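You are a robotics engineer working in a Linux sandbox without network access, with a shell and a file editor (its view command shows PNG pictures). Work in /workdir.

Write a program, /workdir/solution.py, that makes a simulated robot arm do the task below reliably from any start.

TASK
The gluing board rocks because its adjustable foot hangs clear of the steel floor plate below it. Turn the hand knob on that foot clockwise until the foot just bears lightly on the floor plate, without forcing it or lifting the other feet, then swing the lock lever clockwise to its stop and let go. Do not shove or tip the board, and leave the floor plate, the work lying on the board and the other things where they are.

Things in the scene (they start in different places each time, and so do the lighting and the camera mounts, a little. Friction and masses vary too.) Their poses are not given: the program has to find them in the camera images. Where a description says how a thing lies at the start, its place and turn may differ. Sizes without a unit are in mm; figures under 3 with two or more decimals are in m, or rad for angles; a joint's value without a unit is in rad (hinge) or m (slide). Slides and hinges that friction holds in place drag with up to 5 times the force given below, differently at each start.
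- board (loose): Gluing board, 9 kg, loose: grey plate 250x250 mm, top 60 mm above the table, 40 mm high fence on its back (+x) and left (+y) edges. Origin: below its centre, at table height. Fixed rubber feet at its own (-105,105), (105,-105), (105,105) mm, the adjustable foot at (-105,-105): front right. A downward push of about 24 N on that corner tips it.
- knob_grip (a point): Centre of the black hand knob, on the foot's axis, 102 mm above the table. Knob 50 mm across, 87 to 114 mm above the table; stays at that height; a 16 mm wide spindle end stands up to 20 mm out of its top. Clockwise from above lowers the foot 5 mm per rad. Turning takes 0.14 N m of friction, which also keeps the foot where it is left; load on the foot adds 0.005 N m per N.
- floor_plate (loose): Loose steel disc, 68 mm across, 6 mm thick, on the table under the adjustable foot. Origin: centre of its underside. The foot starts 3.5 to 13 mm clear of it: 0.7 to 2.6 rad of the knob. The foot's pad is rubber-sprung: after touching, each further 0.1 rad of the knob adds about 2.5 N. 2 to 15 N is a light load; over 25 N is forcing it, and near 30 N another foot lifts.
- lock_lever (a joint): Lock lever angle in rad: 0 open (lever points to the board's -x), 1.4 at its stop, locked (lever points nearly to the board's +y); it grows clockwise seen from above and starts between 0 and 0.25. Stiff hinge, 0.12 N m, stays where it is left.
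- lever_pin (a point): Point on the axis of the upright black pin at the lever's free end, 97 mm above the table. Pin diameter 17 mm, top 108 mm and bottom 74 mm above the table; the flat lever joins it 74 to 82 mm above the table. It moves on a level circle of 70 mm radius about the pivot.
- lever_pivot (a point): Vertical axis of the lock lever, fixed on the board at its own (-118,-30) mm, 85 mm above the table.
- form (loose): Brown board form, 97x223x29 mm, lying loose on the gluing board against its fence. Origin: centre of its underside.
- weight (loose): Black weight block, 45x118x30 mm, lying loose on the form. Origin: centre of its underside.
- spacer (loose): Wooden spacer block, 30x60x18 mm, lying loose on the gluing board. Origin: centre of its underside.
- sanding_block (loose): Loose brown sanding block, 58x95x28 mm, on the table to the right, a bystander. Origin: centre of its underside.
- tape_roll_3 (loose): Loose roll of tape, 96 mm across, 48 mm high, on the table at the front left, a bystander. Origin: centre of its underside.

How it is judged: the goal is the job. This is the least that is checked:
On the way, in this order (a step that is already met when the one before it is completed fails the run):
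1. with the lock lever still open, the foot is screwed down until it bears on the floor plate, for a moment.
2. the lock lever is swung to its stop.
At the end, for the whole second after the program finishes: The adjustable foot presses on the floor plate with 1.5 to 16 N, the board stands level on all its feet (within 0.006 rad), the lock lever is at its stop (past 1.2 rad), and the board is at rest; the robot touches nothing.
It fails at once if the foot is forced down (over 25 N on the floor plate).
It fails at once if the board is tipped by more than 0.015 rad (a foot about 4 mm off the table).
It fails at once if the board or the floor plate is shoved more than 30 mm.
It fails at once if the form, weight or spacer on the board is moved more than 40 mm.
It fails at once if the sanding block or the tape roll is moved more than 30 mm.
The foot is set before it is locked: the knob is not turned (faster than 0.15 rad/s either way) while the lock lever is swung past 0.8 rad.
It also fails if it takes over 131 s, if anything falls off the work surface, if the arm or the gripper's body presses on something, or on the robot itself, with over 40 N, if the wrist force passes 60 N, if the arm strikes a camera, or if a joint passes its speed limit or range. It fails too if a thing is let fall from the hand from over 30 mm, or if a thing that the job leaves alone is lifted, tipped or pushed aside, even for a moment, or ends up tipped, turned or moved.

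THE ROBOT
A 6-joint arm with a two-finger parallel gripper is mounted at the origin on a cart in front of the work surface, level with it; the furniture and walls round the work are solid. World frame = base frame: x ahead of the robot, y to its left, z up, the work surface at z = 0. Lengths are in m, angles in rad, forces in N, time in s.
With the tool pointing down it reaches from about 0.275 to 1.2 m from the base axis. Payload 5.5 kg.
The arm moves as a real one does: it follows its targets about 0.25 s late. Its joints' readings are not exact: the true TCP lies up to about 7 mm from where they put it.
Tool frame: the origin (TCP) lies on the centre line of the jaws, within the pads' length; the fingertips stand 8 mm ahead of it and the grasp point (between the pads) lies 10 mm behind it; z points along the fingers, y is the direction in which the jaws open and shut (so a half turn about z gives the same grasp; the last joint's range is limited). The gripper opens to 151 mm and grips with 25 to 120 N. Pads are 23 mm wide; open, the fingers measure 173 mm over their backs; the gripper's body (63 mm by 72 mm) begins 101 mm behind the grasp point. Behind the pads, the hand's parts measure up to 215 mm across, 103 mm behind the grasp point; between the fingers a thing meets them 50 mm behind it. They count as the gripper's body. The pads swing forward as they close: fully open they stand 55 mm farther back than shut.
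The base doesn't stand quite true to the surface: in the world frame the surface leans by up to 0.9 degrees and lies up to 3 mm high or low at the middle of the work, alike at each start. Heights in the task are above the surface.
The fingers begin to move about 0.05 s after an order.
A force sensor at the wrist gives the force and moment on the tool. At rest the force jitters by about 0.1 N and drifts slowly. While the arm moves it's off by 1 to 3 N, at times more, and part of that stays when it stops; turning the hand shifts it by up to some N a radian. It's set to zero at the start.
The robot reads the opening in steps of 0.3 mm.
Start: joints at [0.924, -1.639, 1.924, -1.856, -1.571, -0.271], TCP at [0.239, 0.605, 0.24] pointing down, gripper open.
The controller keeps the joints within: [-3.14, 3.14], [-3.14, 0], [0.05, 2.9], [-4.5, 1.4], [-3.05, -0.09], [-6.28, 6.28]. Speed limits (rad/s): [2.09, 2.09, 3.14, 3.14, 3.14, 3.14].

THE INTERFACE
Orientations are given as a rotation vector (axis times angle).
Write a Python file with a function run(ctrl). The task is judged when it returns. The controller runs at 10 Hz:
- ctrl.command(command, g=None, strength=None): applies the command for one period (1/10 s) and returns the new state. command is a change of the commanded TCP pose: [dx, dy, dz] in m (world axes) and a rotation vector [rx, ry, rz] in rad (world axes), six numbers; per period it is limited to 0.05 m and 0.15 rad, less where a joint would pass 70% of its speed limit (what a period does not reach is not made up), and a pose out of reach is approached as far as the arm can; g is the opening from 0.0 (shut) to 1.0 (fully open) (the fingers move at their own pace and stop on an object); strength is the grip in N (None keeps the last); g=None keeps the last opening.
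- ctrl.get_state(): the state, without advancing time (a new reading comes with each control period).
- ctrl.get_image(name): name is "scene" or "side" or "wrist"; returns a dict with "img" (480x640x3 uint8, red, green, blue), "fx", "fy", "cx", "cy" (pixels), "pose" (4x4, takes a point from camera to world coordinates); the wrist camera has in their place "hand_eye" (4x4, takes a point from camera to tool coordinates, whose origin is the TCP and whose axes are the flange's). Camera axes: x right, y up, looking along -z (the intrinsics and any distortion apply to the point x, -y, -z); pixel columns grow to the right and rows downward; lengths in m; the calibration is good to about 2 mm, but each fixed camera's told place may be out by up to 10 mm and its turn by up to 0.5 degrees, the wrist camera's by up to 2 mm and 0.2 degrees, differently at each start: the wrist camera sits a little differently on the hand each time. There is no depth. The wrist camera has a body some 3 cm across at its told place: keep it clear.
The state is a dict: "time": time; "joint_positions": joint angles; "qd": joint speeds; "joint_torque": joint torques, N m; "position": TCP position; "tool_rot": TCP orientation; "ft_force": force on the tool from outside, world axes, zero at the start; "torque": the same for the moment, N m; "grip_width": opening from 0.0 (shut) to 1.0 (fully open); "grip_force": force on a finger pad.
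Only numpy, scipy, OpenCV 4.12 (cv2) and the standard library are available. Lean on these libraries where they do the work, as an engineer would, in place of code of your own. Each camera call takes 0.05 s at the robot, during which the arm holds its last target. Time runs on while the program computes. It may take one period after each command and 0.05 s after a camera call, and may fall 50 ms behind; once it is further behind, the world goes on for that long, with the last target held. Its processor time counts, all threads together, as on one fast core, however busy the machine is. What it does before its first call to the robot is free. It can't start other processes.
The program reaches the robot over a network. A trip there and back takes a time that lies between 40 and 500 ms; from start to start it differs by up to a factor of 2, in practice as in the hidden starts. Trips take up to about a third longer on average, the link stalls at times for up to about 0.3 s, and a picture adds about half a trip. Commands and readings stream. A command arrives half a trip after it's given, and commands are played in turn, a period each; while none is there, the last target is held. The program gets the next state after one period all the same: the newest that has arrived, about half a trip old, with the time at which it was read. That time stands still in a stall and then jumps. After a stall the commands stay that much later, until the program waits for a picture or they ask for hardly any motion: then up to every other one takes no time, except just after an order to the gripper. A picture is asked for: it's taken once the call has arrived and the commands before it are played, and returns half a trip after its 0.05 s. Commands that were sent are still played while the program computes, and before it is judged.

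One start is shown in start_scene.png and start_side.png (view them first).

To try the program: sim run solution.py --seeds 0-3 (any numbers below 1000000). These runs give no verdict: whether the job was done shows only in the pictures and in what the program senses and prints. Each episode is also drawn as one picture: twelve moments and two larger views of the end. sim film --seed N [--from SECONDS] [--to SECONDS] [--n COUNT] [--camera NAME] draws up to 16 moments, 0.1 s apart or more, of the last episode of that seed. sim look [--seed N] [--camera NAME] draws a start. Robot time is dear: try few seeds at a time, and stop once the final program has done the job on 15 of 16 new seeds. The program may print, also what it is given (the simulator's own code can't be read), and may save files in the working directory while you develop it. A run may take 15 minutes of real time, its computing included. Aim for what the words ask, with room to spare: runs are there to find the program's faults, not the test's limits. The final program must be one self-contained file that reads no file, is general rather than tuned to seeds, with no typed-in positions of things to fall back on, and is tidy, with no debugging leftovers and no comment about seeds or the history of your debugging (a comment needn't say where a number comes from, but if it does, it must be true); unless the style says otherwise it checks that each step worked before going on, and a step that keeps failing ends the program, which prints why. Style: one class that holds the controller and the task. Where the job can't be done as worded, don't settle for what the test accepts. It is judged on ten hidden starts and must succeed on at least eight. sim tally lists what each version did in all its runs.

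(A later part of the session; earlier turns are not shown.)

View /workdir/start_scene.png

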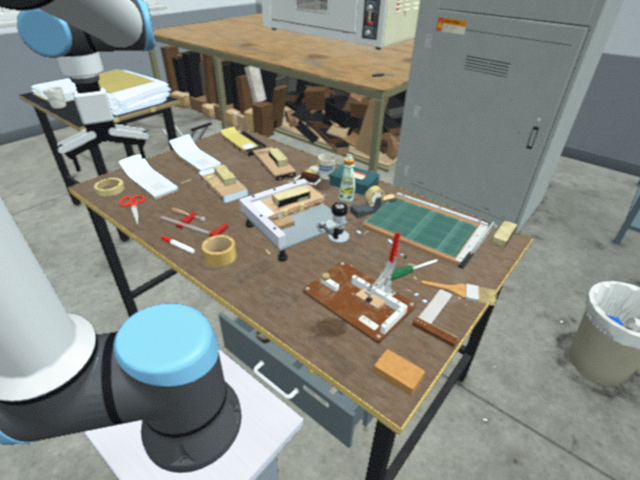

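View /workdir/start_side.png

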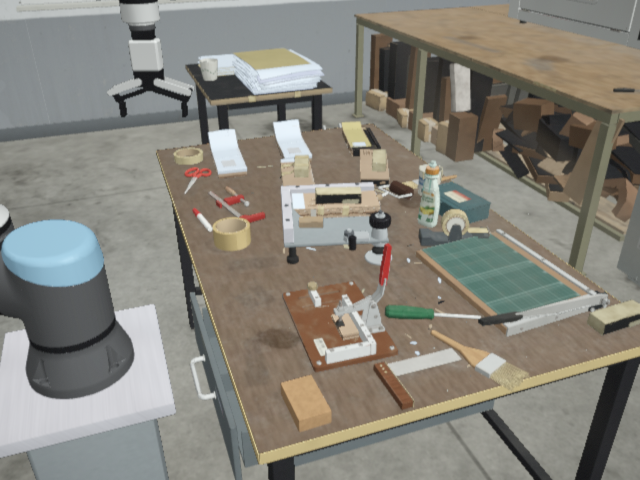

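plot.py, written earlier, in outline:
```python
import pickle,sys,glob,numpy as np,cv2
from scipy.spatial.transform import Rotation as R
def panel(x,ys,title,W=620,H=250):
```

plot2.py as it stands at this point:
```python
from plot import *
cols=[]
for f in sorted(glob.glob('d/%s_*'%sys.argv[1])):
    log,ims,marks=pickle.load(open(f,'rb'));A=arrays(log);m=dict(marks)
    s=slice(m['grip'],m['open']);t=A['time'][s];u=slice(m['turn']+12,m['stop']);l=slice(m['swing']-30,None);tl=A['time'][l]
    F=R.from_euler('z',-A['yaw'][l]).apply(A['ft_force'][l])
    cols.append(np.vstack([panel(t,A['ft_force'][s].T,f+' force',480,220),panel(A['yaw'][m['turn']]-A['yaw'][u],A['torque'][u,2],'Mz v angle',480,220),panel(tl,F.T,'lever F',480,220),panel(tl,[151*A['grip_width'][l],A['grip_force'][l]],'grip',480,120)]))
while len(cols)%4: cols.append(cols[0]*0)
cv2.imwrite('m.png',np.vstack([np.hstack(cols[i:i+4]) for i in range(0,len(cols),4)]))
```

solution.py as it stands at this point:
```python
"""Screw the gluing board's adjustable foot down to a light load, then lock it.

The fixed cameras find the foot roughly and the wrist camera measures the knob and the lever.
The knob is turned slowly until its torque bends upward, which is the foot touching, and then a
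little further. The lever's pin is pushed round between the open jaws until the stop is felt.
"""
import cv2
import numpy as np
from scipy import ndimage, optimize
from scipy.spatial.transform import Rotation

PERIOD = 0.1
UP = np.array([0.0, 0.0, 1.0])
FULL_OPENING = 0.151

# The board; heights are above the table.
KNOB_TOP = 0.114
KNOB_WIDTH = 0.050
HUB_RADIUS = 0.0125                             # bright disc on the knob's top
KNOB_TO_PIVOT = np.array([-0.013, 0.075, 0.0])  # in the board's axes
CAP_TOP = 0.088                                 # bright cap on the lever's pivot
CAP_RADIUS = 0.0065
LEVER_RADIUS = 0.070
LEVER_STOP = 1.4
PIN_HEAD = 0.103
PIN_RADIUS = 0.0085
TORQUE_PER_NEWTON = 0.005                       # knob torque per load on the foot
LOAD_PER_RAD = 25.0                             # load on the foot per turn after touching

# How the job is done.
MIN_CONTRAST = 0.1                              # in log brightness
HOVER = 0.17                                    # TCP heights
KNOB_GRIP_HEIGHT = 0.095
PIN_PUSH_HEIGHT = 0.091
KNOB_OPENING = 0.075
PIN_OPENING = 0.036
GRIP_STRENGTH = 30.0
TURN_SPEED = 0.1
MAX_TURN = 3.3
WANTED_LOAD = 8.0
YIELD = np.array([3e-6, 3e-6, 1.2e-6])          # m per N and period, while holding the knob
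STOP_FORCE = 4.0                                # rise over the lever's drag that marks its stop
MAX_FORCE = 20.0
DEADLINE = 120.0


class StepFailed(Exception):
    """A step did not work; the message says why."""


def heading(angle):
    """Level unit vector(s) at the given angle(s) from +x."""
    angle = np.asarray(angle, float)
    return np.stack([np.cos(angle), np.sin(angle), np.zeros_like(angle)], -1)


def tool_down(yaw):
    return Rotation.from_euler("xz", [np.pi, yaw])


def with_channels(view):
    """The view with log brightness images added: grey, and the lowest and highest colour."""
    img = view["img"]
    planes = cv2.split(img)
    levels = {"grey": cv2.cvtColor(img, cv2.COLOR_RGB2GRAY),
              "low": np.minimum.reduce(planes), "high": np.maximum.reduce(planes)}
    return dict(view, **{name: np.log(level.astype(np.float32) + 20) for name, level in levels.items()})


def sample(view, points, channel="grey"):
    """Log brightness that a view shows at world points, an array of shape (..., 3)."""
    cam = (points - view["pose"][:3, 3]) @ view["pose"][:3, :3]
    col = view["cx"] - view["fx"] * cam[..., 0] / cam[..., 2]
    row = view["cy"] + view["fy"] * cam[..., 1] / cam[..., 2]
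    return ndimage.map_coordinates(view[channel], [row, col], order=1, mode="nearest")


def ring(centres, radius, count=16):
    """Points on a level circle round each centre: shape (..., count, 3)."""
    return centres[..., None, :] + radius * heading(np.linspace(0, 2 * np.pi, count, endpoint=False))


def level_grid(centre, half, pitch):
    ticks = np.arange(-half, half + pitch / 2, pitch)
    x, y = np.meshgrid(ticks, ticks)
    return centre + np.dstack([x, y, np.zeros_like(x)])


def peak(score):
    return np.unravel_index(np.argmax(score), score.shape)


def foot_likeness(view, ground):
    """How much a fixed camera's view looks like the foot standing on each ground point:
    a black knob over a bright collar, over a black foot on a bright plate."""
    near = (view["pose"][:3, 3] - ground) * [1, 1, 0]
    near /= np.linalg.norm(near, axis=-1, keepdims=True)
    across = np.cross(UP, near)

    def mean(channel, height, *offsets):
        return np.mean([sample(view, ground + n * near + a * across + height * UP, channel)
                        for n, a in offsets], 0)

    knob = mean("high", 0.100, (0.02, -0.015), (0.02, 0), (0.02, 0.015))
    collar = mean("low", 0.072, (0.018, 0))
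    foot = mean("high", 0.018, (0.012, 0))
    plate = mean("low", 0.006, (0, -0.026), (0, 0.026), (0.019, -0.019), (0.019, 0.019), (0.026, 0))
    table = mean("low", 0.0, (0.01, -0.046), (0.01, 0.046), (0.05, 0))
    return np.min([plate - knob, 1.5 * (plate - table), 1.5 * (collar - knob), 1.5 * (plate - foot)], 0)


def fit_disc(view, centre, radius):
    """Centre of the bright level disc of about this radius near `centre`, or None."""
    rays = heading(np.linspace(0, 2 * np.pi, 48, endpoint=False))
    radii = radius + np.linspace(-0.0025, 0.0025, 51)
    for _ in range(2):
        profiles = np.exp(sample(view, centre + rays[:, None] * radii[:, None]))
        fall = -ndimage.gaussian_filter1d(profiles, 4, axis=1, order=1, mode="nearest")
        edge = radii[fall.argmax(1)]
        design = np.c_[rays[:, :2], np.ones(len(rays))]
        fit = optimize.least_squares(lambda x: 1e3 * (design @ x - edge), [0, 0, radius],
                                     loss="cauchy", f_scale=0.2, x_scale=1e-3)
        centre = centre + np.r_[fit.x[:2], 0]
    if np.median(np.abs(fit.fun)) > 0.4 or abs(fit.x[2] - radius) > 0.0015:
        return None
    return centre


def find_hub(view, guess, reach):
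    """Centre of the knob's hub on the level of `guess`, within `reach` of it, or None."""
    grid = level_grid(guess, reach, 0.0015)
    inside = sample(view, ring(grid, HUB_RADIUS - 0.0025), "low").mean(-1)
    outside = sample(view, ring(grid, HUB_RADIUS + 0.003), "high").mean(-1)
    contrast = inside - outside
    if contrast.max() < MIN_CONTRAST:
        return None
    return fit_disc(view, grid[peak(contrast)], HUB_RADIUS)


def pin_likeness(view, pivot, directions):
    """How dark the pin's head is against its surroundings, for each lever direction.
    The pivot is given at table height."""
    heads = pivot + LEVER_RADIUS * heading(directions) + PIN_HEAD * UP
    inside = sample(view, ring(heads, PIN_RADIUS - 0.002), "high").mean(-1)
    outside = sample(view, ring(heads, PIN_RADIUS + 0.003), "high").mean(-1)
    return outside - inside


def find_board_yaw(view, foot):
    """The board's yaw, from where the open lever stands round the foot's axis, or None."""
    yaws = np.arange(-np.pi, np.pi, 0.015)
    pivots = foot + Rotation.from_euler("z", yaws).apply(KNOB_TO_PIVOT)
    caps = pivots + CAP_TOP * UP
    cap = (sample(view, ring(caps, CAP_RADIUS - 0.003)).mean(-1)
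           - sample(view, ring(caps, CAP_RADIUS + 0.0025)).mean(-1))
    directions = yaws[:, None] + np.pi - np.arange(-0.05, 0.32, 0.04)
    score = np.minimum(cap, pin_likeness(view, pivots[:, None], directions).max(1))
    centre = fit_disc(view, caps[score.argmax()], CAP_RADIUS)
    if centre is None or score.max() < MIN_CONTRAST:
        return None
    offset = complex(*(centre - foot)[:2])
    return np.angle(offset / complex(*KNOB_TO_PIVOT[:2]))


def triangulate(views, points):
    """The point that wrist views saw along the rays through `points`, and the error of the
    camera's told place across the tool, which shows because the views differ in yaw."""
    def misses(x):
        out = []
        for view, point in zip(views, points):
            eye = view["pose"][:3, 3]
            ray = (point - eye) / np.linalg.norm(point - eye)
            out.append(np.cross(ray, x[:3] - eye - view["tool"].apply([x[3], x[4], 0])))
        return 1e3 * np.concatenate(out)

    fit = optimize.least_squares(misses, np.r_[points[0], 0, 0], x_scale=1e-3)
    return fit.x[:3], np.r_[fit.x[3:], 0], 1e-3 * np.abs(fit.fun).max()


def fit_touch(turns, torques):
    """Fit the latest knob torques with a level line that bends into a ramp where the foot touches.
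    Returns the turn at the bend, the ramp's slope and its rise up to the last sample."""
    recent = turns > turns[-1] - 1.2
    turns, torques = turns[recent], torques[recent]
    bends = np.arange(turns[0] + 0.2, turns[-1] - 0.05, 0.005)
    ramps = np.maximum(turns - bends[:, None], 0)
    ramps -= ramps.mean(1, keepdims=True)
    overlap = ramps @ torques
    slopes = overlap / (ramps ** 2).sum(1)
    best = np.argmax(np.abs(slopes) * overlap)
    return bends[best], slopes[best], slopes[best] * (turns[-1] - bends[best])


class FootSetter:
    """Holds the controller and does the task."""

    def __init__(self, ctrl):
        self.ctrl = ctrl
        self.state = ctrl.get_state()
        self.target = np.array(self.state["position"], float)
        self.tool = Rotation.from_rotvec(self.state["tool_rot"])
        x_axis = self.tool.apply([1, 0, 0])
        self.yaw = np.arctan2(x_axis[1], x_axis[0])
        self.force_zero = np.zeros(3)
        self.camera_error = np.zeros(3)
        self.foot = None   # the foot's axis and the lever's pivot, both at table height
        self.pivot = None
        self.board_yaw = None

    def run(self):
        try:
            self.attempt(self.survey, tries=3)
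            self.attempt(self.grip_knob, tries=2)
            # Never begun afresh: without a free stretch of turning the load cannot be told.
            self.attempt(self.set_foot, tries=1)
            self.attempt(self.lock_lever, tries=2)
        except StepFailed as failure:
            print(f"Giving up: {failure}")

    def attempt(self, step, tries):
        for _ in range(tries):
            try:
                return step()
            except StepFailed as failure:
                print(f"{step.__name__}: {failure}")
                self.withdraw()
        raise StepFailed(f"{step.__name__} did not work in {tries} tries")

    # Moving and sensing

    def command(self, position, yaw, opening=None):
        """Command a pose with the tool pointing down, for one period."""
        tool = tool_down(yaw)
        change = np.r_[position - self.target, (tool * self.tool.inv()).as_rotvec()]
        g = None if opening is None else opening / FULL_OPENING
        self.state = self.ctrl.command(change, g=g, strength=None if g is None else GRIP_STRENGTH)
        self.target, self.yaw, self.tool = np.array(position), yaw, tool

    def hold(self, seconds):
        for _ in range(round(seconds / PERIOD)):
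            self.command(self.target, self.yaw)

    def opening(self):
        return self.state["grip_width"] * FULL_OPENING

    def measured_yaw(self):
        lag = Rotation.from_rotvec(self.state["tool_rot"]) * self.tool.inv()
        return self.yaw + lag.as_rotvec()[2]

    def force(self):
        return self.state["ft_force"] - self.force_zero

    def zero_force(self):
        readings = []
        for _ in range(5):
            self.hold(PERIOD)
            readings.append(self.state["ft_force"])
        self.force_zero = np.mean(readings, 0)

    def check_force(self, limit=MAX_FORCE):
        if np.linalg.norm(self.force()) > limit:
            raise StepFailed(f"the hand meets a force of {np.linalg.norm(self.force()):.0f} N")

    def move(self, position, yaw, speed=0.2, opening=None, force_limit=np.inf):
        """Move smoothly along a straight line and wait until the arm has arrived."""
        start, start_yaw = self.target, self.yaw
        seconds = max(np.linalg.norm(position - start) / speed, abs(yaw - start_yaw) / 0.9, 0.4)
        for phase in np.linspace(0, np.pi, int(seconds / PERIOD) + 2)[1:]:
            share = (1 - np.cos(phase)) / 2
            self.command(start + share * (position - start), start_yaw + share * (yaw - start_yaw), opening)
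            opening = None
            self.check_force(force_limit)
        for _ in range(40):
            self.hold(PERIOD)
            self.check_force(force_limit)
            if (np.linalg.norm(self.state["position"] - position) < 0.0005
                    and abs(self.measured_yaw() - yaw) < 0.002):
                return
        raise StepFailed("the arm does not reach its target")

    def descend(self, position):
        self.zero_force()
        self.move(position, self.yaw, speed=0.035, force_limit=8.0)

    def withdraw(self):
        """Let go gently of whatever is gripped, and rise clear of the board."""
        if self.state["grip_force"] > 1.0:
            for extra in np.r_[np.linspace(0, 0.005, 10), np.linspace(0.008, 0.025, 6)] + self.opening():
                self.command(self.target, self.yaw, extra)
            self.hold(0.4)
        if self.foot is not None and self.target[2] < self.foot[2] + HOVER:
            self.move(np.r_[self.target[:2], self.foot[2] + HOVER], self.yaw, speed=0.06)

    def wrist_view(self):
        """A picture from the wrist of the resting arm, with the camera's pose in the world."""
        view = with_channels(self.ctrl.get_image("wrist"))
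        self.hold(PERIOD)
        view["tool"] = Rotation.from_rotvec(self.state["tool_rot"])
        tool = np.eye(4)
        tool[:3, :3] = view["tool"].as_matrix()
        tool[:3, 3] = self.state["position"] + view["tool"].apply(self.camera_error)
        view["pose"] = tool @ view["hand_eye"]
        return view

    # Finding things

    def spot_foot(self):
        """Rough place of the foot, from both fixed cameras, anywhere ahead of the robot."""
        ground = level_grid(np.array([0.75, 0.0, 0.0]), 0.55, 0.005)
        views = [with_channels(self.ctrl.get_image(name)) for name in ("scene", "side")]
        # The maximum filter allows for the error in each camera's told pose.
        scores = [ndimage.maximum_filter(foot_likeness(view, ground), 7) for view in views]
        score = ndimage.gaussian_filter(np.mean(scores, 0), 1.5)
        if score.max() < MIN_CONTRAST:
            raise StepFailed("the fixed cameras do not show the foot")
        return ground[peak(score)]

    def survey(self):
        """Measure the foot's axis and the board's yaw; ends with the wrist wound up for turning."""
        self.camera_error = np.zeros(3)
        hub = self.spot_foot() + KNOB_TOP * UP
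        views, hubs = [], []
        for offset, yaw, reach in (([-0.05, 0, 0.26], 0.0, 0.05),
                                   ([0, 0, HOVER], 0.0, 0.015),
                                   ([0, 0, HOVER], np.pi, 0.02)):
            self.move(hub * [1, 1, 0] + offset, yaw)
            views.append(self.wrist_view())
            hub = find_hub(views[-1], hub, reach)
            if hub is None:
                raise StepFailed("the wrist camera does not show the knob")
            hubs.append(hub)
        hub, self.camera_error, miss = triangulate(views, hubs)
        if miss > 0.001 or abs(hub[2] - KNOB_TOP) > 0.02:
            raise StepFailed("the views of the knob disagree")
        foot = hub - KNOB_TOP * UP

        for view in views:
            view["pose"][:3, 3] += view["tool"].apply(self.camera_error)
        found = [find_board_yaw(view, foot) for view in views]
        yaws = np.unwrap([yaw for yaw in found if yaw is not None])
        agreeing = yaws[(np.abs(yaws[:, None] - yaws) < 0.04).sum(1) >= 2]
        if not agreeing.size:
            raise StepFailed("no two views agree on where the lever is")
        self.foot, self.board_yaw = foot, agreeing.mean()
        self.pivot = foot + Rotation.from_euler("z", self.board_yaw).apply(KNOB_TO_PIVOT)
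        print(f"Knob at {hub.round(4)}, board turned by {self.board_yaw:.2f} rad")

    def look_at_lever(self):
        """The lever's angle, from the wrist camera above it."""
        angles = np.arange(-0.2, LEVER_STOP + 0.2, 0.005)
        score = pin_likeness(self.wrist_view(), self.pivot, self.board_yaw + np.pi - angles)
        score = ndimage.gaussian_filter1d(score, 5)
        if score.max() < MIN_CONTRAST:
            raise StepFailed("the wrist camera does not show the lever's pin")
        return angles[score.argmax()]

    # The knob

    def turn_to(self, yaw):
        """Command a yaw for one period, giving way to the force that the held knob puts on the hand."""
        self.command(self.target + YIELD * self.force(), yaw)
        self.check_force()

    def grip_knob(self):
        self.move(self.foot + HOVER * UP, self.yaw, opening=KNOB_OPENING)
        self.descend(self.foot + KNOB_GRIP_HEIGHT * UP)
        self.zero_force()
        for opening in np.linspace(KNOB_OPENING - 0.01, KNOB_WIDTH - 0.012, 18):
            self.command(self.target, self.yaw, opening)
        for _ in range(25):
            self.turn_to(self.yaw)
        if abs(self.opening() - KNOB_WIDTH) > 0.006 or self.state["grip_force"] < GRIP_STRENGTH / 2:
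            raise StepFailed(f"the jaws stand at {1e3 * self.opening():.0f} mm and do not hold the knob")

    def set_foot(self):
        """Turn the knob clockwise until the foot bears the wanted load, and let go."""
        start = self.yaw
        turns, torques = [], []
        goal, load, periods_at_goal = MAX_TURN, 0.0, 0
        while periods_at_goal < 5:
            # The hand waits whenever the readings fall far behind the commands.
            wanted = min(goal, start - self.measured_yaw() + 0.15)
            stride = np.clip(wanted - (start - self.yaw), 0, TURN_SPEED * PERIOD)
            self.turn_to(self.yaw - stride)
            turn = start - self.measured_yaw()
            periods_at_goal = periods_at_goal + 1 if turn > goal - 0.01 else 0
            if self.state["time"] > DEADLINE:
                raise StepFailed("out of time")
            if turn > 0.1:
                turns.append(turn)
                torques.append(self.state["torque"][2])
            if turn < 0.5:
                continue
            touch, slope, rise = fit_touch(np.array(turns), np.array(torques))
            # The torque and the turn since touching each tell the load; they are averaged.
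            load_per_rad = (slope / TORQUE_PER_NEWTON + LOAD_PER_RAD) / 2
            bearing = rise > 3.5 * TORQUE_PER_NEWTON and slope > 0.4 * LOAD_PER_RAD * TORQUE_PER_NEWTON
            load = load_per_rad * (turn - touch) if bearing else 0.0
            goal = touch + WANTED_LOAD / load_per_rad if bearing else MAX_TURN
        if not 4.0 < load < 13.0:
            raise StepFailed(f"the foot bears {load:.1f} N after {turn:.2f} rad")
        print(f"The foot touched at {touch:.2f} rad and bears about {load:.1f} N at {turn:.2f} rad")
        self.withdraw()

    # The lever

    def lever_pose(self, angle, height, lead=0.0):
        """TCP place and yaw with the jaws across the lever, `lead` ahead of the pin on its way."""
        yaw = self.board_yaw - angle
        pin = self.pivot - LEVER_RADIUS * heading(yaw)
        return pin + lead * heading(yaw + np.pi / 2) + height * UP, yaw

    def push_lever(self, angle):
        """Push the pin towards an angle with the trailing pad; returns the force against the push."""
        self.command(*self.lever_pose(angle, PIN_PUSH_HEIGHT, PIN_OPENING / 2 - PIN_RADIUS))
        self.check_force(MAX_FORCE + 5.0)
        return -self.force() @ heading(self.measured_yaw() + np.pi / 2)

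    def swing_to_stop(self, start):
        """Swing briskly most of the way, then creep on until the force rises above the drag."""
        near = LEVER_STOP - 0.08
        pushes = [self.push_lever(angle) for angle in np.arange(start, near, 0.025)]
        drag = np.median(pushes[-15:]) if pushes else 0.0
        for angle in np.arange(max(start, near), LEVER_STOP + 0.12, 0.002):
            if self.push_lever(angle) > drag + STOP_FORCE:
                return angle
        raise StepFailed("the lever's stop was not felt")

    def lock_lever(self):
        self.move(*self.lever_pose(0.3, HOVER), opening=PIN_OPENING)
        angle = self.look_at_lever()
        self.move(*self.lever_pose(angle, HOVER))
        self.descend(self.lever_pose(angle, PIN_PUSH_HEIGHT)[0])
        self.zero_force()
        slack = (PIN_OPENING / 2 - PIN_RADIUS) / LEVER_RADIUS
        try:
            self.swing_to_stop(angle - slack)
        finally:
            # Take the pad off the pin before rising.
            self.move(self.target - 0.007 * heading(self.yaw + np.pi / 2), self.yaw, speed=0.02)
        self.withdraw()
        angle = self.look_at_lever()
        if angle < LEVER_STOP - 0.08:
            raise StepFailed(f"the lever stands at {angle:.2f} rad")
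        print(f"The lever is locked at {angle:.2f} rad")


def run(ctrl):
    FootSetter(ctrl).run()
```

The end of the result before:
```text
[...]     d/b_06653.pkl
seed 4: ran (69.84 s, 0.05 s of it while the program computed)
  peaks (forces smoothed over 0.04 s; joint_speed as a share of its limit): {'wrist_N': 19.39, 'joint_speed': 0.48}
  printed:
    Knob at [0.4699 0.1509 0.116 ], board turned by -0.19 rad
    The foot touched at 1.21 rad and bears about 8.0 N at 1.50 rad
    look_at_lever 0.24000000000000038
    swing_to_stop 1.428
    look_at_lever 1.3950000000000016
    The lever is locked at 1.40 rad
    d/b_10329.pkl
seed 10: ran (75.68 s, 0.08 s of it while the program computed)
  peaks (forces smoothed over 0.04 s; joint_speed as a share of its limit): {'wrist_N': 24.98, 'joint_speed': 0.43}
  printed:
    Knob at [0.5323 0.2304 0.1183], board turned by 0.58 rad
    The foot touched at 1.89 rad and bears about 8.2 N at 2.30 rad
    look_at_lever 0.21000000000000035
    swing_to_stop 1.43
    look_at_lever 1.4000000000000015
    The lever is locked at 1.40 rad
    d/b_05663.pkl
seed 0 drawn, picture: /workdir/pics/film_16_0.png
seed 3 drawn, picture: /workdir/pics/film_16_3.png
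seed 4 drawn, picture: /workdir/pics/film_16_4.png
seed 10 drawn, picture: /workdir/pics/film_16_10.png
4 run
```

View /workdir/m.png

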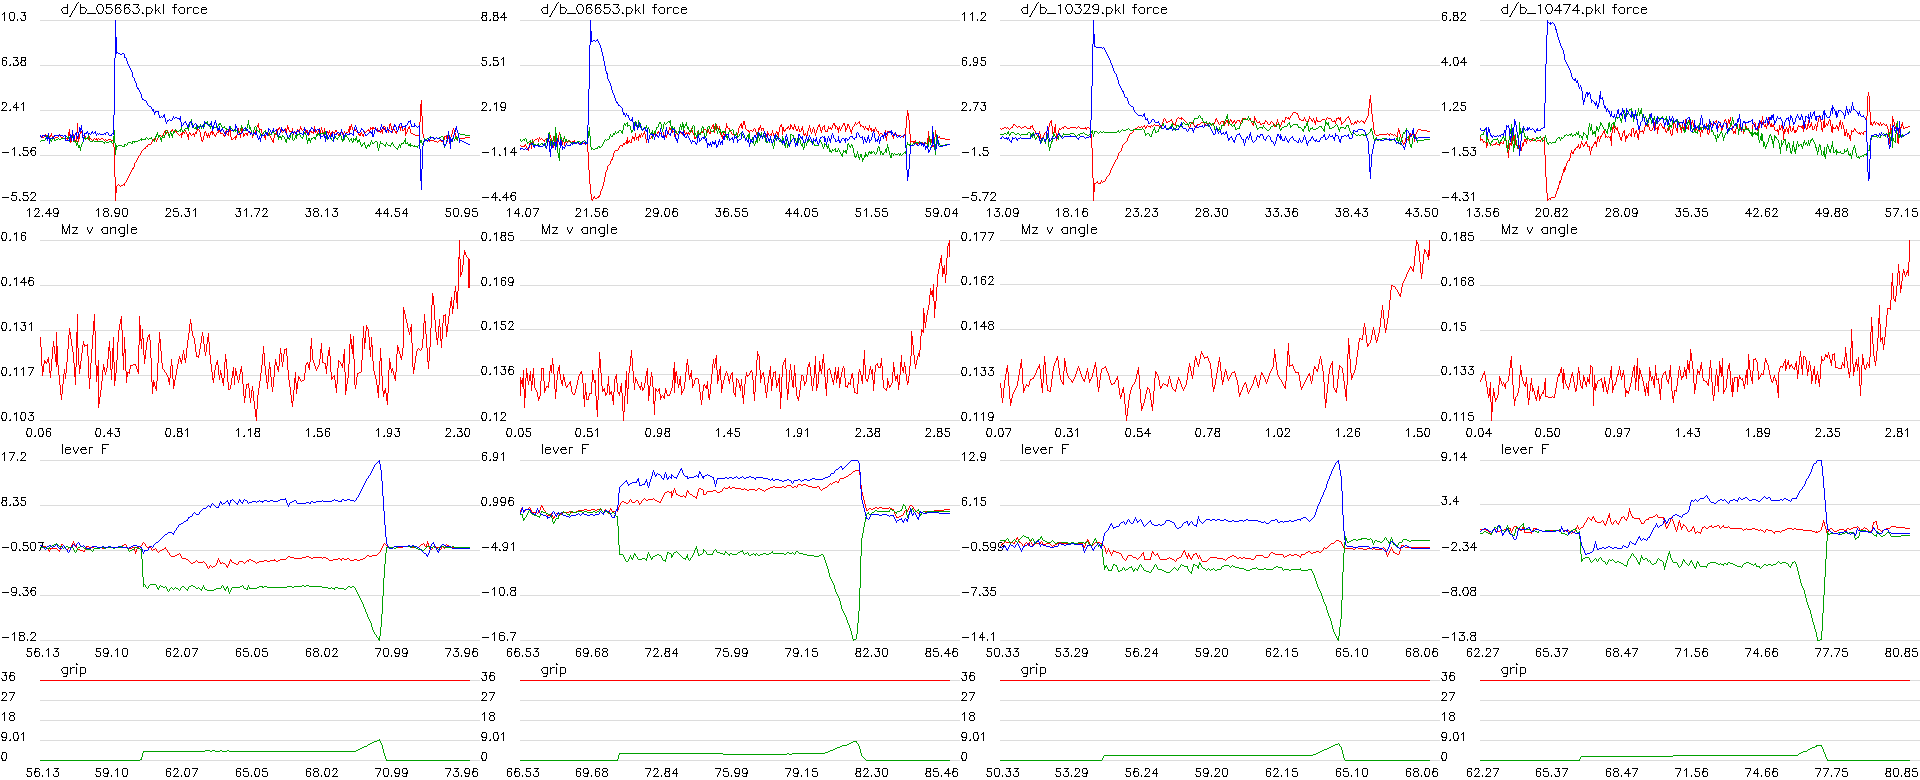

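```bash
cd /workdir; cat > chk.py <<'E'
from plot import *
import solution as S
np.set_printoptions(precision=3,suppress=True)
def view(im,log):
    v=S.with_channels(im);st=log[im['i']];T=np.eye(4);v['tool']=R.from_rotvec(st['tool_rot']);T[:3,:3]=v['tool'].as_matrix();T[:3,3]=st['position'];v['pose']=T@im['hand_eye'];return v
def dot(v,hub):
    h=S.find_hub(v,hub,.008)
    if h is None: return np.nan
    a=np.arange(0,2*np.pi,.005);p=np.exp(S.sample(v,h+.0185*S.heading(a)));p=S.ndimage.gaussian_filter1d(p,14,mode='wrap');return a[p.argmax()]
def load(f):
    log,ims,marks=pickle.load(open(f,'rb'));A=arrays(log);m=dict(marks)
    V=[view(i,log) for i in ims[2:]]
    hub=log[ims[4]['i']]['position']*[1,1,0]+[0,0,.114]
    hs=[S.find_hub(v,hub,.015) for v in V[:3]];hub,e,_=S.triangulate(V[:3],hs)
    for v in V: v['pose'][:3,3]+=v['tool'].apply(e)
    ys=[S.find_board_yaw(v,hub-[0,0,.114]) for v in V[:3]];y=np.median([y for y in ys if y is not None])
    w=lambda a:(a-y+np.pi+.9)%(2*np.pi)-np.pi-.9
    d=[w(dot(v,hub)) for v in V]
    u=slice(m['turn'],m['stop']);th=A['yaw'][m['turn']-1]-A['yaw'][u]
    hend=S.find_hub(V[-1],hub,.008)
    return dict(d=np.array(d),th=th,mz=A['torque'][u,2],A=A,m=m,ys=ys,moved=None if hend is None else 1e3*(hend-hub)[:2],V=V,hub=hub)
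if __name__=='__main__':
  for t in sys.argv[1:]:
   for f in sorted(glob.glob('d/%s_*'%t)):
    D=load(f);th,mz=D['th'],D['mz'];k=th>.1;b,s,r=S.fit_touch(th[k],mz[k]);d0=np.mean(D['d'][:3])
    print(f,'dots',D['d'],'turn %.2f bend %.2f slope %.3f rise %.3f dot@bend %.2f dot@end %.2f'%(th[-1],b,s,r,d0-b,d0-th[-1]),'noise %.4f'%mz[k&(th<b)].std(),D['moved'],sum(y is None for y in D['ys']))
E
python3 chk.py a b
python3 - <<'E'
import sys;sys.path.insert(0,'/workdir')
from plot import *
rows=[]
for f in ['b_05663','a_06653']:
    log,ims,marks=pickle.load(open('/workdir/d/%s.pkl'%f,'rb'));A=arrays(log);m=dict(marks)
    for s in (slice(0,m['grip']+30 if f[0]=='b' else m['grip']),slice(m['turn']+12,m['stop']+8)):
        rows.append(panel(A['time'][s],A['torque'][s,2],f,1500,250))
cv2.imwrite('/workdir/m.png',np.vstack(rows))
E
```

View /workdir/m.png

View /workdir/pics/film_16_10.png

```text
d/a_06653.pkl dots [-0.003  0.002 -0.008 -0.008 -3.068 -3.078] turn 2.98 bend 2.58 slope 0.168 rise 0.067 dot@bend -2.58 dot@end -2.98 noise 0.0044 [ 0.024 -0.039] 0
d/a_10329.pkl dots [-1.336 -1.331 -1.341 -1.341 -3.041 -3.036] turn 1.61 bend 1.23 slope 0.167 rise 0.064 dot@bend -2.57 dot@end -2.95 noise 0.0051 [ 0.022 -0.043] 0
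d/a_10474.pkl dots [-0.045 -0.04  -0.045 -0.045 -2.988 -2.993] turn 2.87 bend 2.53 slope 0.166 rise 0.055 dot@bend -2.58 dot@end -2.91 noise 0.0059 [-0.063 -0.096] 0
d/b_05663.pkl dots [-0.43  -0.425 -0.425 -2.724 -2.729 -2.734] turn 2.30 bend 1.89 slope 0.074 rise 0.030 dot@bend -2.32 dot@end -2.73 noise 0.0067 [ 0.327 -0.225] 0
d/b_06653.pkl dots [-0.004  0.001 -0.009 -2.849 -2.854 -2.854] turn 2.85 bend 2.56 slope 0.163 rise 0.046 dot@bend -2.57 dot@end -2.85 noise 0.0046 [-0.896 -0.025] 0
d/b_10329.pkl dots [-1.335 -1.33  -1.34  -2.84  -2.84  -2.835] turn 1.50 bend 1.21 slope 0.146 rise 0.043 dot@bend -2.54 dot@end -2.84 noise 0.0044 [-0.071 -0.406] 0
d/b_10474.pkl dots [-0.045 -0.04  -0.045 -2.853 -2.863 -2.858] turn 2.81 bend 2.53 slope 0.160 rise 0.045 dot@bend -2.57 dot@end -2.85 noise 0.0051 [ 0.497 -0.256] 0
```

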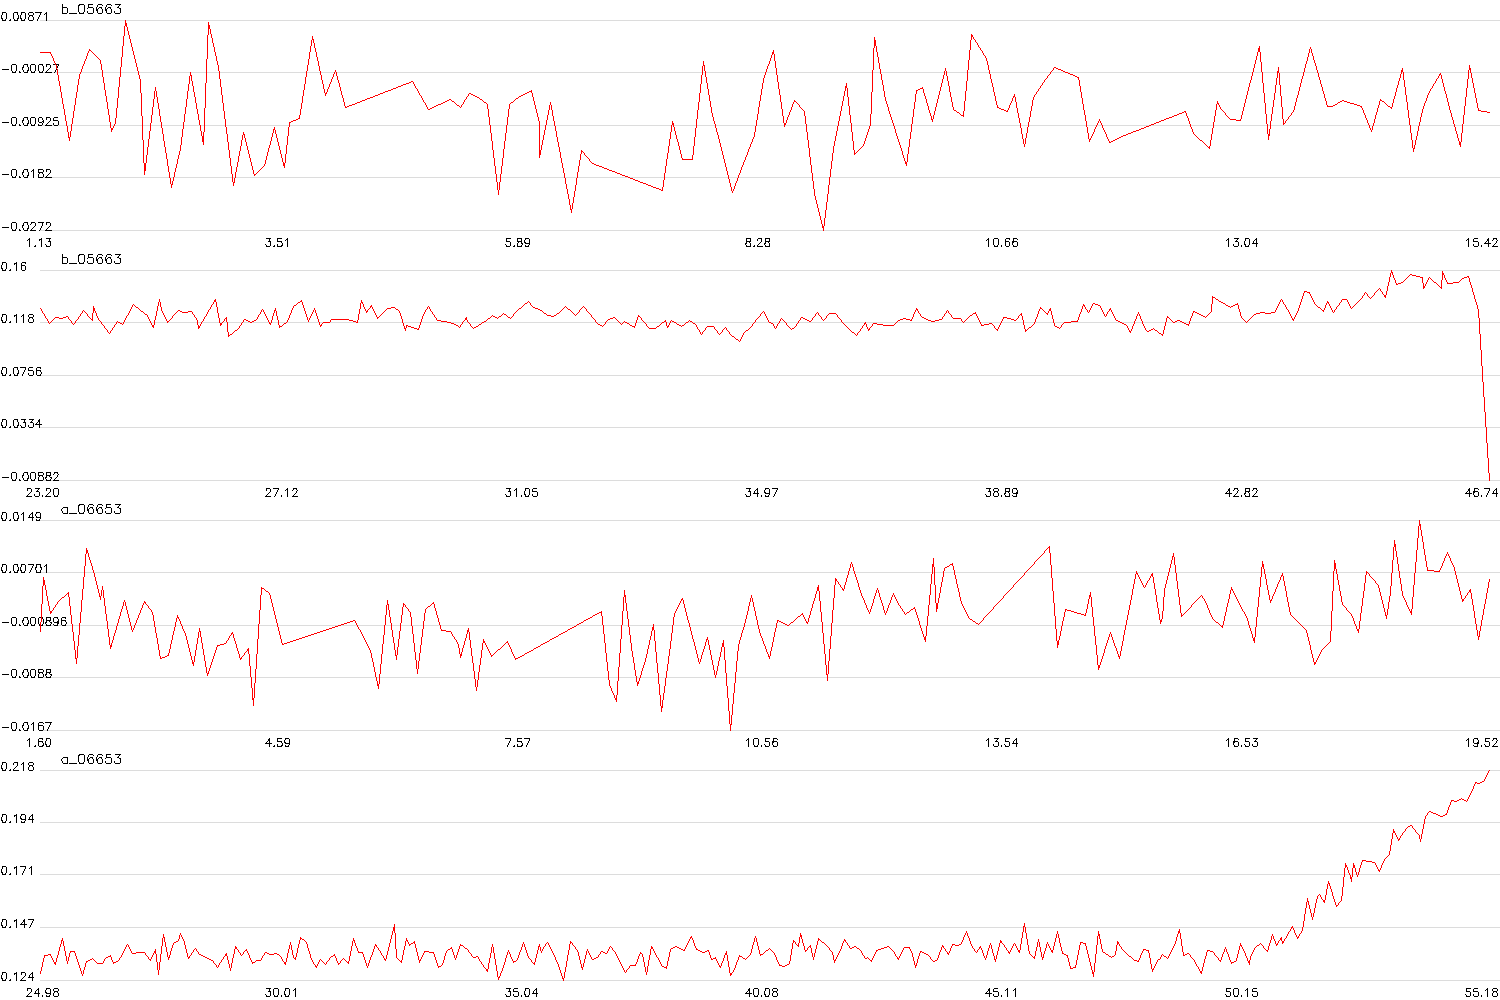

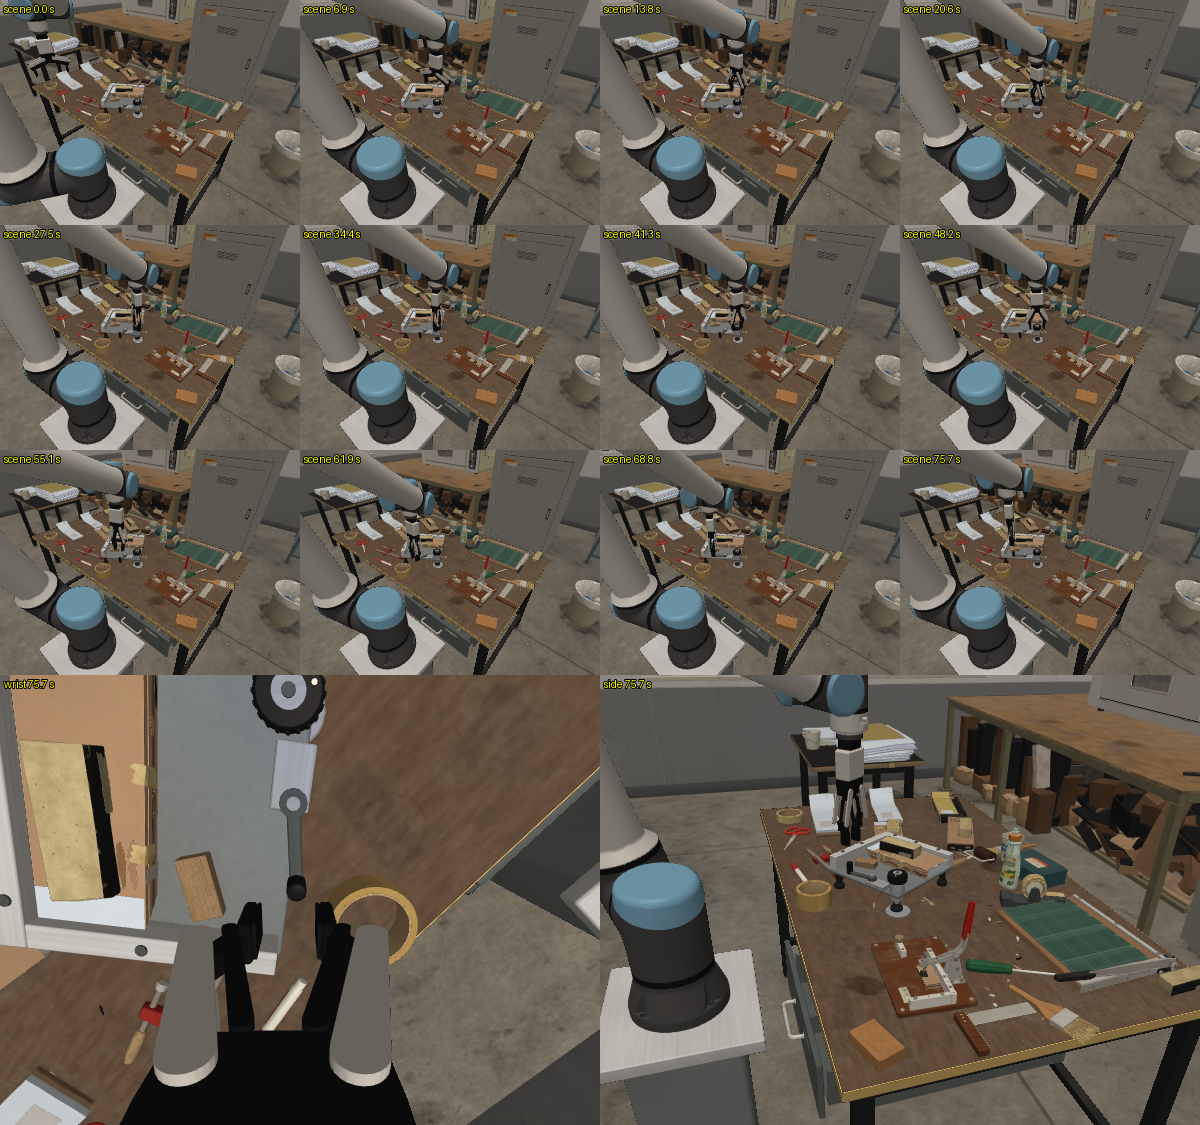

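```bash
cd /workdir; python3 - <<'E'
s=open('solution.py').read()
def rep(a,b):
    global s
    assert s.count(a)==1,a
    s=s.replace(a,b)
def between(a,b,new):
    global s
    i=s.index(a);j=s.index(b,i);s=s[:i]+new+s[j:]
between('def fit_touch','class FootSetter','''def fit_touch(turns, torques):
    """The knob's turn at which the foot touched: where the latest torques bend from a level line
    into the ramp of the foot's pad. Before touching, it is about the latest turn."""
    recent = turns > turns[-1] - 1.5
    turns, torques = turns[recent], torques[recent]
    bends = np.arange(turns[0] + 0.2, turns[-1] + 0.005, 0.005)
    friction = torques - TORQUE_PER_RAD * np.maximum(turns - bends[:, None], 0)
    return bends[friction.var(1).argmin()]


''')
between('TORQUE_PER_NEWTON =','\n# How','TORQUE_PER_RAD = 0.165                          # measured rise of the knob\'s torque after touching\n')
rep('WANTED_LOAD = 8.0','PRELOAD_TURN = 0.3                              # past touching: the middle of a light load')
rep('MAX_TURN = 3.3','MAX_TURN = 3.1')
rep('STOP_FORCE = 4.0 ','PIN_YIELD = 6e-6                                # the same, vertically, while pushing the pin\nSTOP_FORCE = 3.0 ')
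between('    def set_foot','    # The lever','''    def set_foot(self):
        """Turn the knob clockwise until the foot bears lightly, and let go."""
        start = self.yaw
        turns, torques = [], []
        touch, periods_at_goal = np.inf, 0
        while periods_at_goal < 5:
            if self.state["time"] > DEADLINE:
                raise StepFailed("out of time")
            goal = min(touch + PRELOAD_TURN, MAX_TURN)
            # The hand waits whenever the readings fall far behind the commands.
            wanted = min(goal, start - self.measured_yaw() + 0.15)
            self.turn_to(self.yaw - np.clip(wanted - (start - self.yaw), 0, TURN_SPEED * PERIOD))
            turn = start - self.measured_yaw()
            if turn > 0.1:
                turns.append(turn)
                torques.append(self.state["torque"][2])
            if turn > 0.4:
                touch = fit_touch(np.array(turns), np.array(torques))
            periods_at_goal = periods_at_goal + 1 if turn > goal - 0.01 else 0
        if abs(turn - touch - PRELOAD_TURN) > 0.12:
            raise StepFailed(f"after {turn:.2f} rad the knob's torque does not show a light load")
        print(f"The foot touched at {touch:.2f} rad and is set at {turn:.2f} rad")
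        self.withdraw()

''')
between('    def push_lever','    def lock_lever','''    def push_lever(self, angle):
        """Push the pin towards an angle with the trailing pad; returns the force against the push."""
        height = self.target[2] - self.pivot[2] + PIN_YIELD * self.force()[2]
        self.command(*self.lever_pose(angle, height, PIN_OPENING / 2 - PIN_RADIUS))
        self.check_force(MAX_FORCE + 5.0)
        return -self.force() @ heading(self.measured_yaw() + np.pi / 2)

    def swing_to_stop(self, start):
        """Swing briskly most of the way, then creep on until the force rises above the drag."""
        near = LEVER_STOP - 0.06
        pushes = [self.push_lever(angle) for angle in np.arange(start, near, 0.025)]
        drag = np.median(pushes[-15:]) if pushes else 0.0
        for angle in np.arange(max(start, near), LEVER_STOP + 0.12, 0.0015):
            if self.push_lever(angle) > drag + STOP_FORCE and angle > LEVER_STOP:
                return
        raise StepFailed("the lever's stop was not felt")

''')
open('solution.py','w').write(s)
c=open('chk.py').read()
c=c.replace("b,s,r=S.fit_touch(th[k],mz[k])","b=S.fit_touch(th[k],mz[k])").replace("slope %.3f rise %.3f dot@bend %.2f dot@end %.2f'%(th[-1],b,s,r,d0-b,d0-th[-1])","dot@bend %.2f PAST %.2f'%(th[-1],b,d0-b,-2.575-D['d'][3])")
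open('chk.py','w').write(c)
E
python3 chk.py a b;  (cat solution.py wrap.py; echo "TAG='c'") > dev.py; sim run dev.py --seeds 10,20,21,22; python3 plot2.py c; python3 chk.py c
```

View /workdir/m.png

```text
d/a_06653.pkl dots [-0.003  0.002 -0.008 -0.008 -3.068 -3.078] turn 2.98 bend 2.57 dot@bend -2.57 PAST -2.57 noise 0.0044 [ 0.024 -0.039] 0
d/a_10329.pkl dots [-1.336 -1.331 -1.341 -1.341 -3.041 -3.036] turn 1.61 bend 1.23 dot@bend -2.57 PAST -1.23 noise 0.0051 [ 0.022 -0.043] 0
d/a_10474.pkl dots [-0.045 -0.04  -0.045 -0.045 -2.988 -2.993] turn 2.87 bend 2.53 dot@bend -2.57 PAST -2.53 noise 0.0059 [-0.063 -0.096] 0
d/b_05663.pkl dots [-0.43  -0.425 -0.425 -2.724 -2.729 -2.734] turn 2.30 bend 2.08 dot@bend -2.51 PAST 0.15 noise 0.0069 [ 0.327 -0.225] 0
d/b_06653.pkl dots [-0.004  0.001 -0.009 -2.849 -2.854 -2.854] turn 2.85 bend 2.57 dot@bend -2.57 PAST 0.27 noise 0.0046 [-0.896 -0.025] 0
d/b_10329.pkl dots [-1.335 -1.33  -1.34  -2.84  -2.84  -2.835] turn 1.50 bend 1.22 dot@bend -2.56 PAST 0.27 noise 0.0044 [-0.071 -0.406] 0
d/b_10474.pkl dots [-0.045 -0.04  -0.045 -2.853 -2.863 -2.858] turn 2.81 bend 2.53 dot@bend -2.57 PAST 0.28 noise 0.0051 [ 0.497 -0.256] 0
seed 10: ran (77.31 s, 0.08 s of it while the program computed)
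  peaks (forces smoothed over 0.04 s; joint_speed as a share of its limit): {'wrist_N': 15.91, 'joint_speed': 0.43}
  printed:
    Knob at [0.5323 0.2304 0.1183], board turned by 0.58 rad
    The foot touched at 2.08 rad and is set at 2.38 rad
    look_at_lever 0.21000000000000035
    look_at_lever 1.3950000000000016
    The lever is locked at 1.40 rad
    d/c_05663.pkl
seed 20: ran (73.27 s, 0.61 s of it while the program computed)
  peaks (forces smoothed over 0.04 s; joint_speed as a share of its limit): {'wrist_N': 14.69, 'joint_speed': 0.44}
  printed:
    Knob at [0.6519 0.1811 0.1202], board turned by 1.17 rad
    The foot touched at 1.65 rad and is set at 1.96 rad
    look_at_lever 0.1500000000000003
    look_at_lever 1.4000000000000015
    The lever is locked at 1.40 rad
    d/c_53878.pkl
seed 21: ran (73.33 s)
  peaks (forces smoothed over 0.04 s; joint_speed as a share of its limit): {'wrist_N': 14.86, 'joint_speed': 0.44}
  printed:
    Knob at [0.5993 0.2676 0.121 ], board turned by 1.07 rad
    The foot touched at 1.73 rad and is set at 2.03 rad
    look_at_lever 0.1550000000000003
    look_at_lever 1.4000000000000015
    The lever is locked at 1.40 rad
    d/c_18980.pkl
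seed 22: ran (77.49 s, 0.47 s of it while the program computed)
  peaks (forces smoothed over 0.04 s; joint_speed as a share of its limit): {'wrist_N': 13.98, 'joint_speed': 0.44}
  printed:
    Knob at [0.6285 0.1508 0.1198], board turned by 0.63 rad
    The foot touched at 1.82 rad and is set at 2.13 rad
    look_at_lever 0.0400000000000002
    look_at_lever 1.3950000000000016
    The lever is locked at 1.40 rad
    d/c_20569.pkl
seed 10 drawn, picture: /workdir/pics/film_20_10.png
seed 20 drawn, picture: /workdir/pics/film_20_20.png
seed 21 drawn, picture: /workdir/pics/film_20_21.png
seed 22 drawn, picture: /workdir/pics/film_20_22.png
4 run
d/c_05663.pkl dots [-0.43  -0.425 -0.425 -2.804 -2.814 -2.814] turn 2.38 bend 2.08 dot@bend -2.51 PAST 0.23 noise 0.0069 [ 0.314 -0.206] 0
d/c_18980.pkl dots [-0.836 -0.836 -0.841 -2.864 -2.869 -2.869] turn 2.03 bend 1.73 dot@bend -2.57 PAST 0.29 noise 0.0085 [0.462 0.009] 0
d/c_20569.pkl dots [-0.731 -0.731 -0.736 -2.866 -2.866 -2.871] turn 2.13 bend 1.82 dot@bend -2.56 PAST 0.29 noise 0.0081 [0.281 0.208] 0
d/c_53878.pkl dots [-0.884 -0.889 -0.889 -2.847 -2.857 -2.852] turn 1.96 bend 1.65 dot@bend -2.54 PAST 0.27 noise 0.0068 [ 0.869 -0.326] 0
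```

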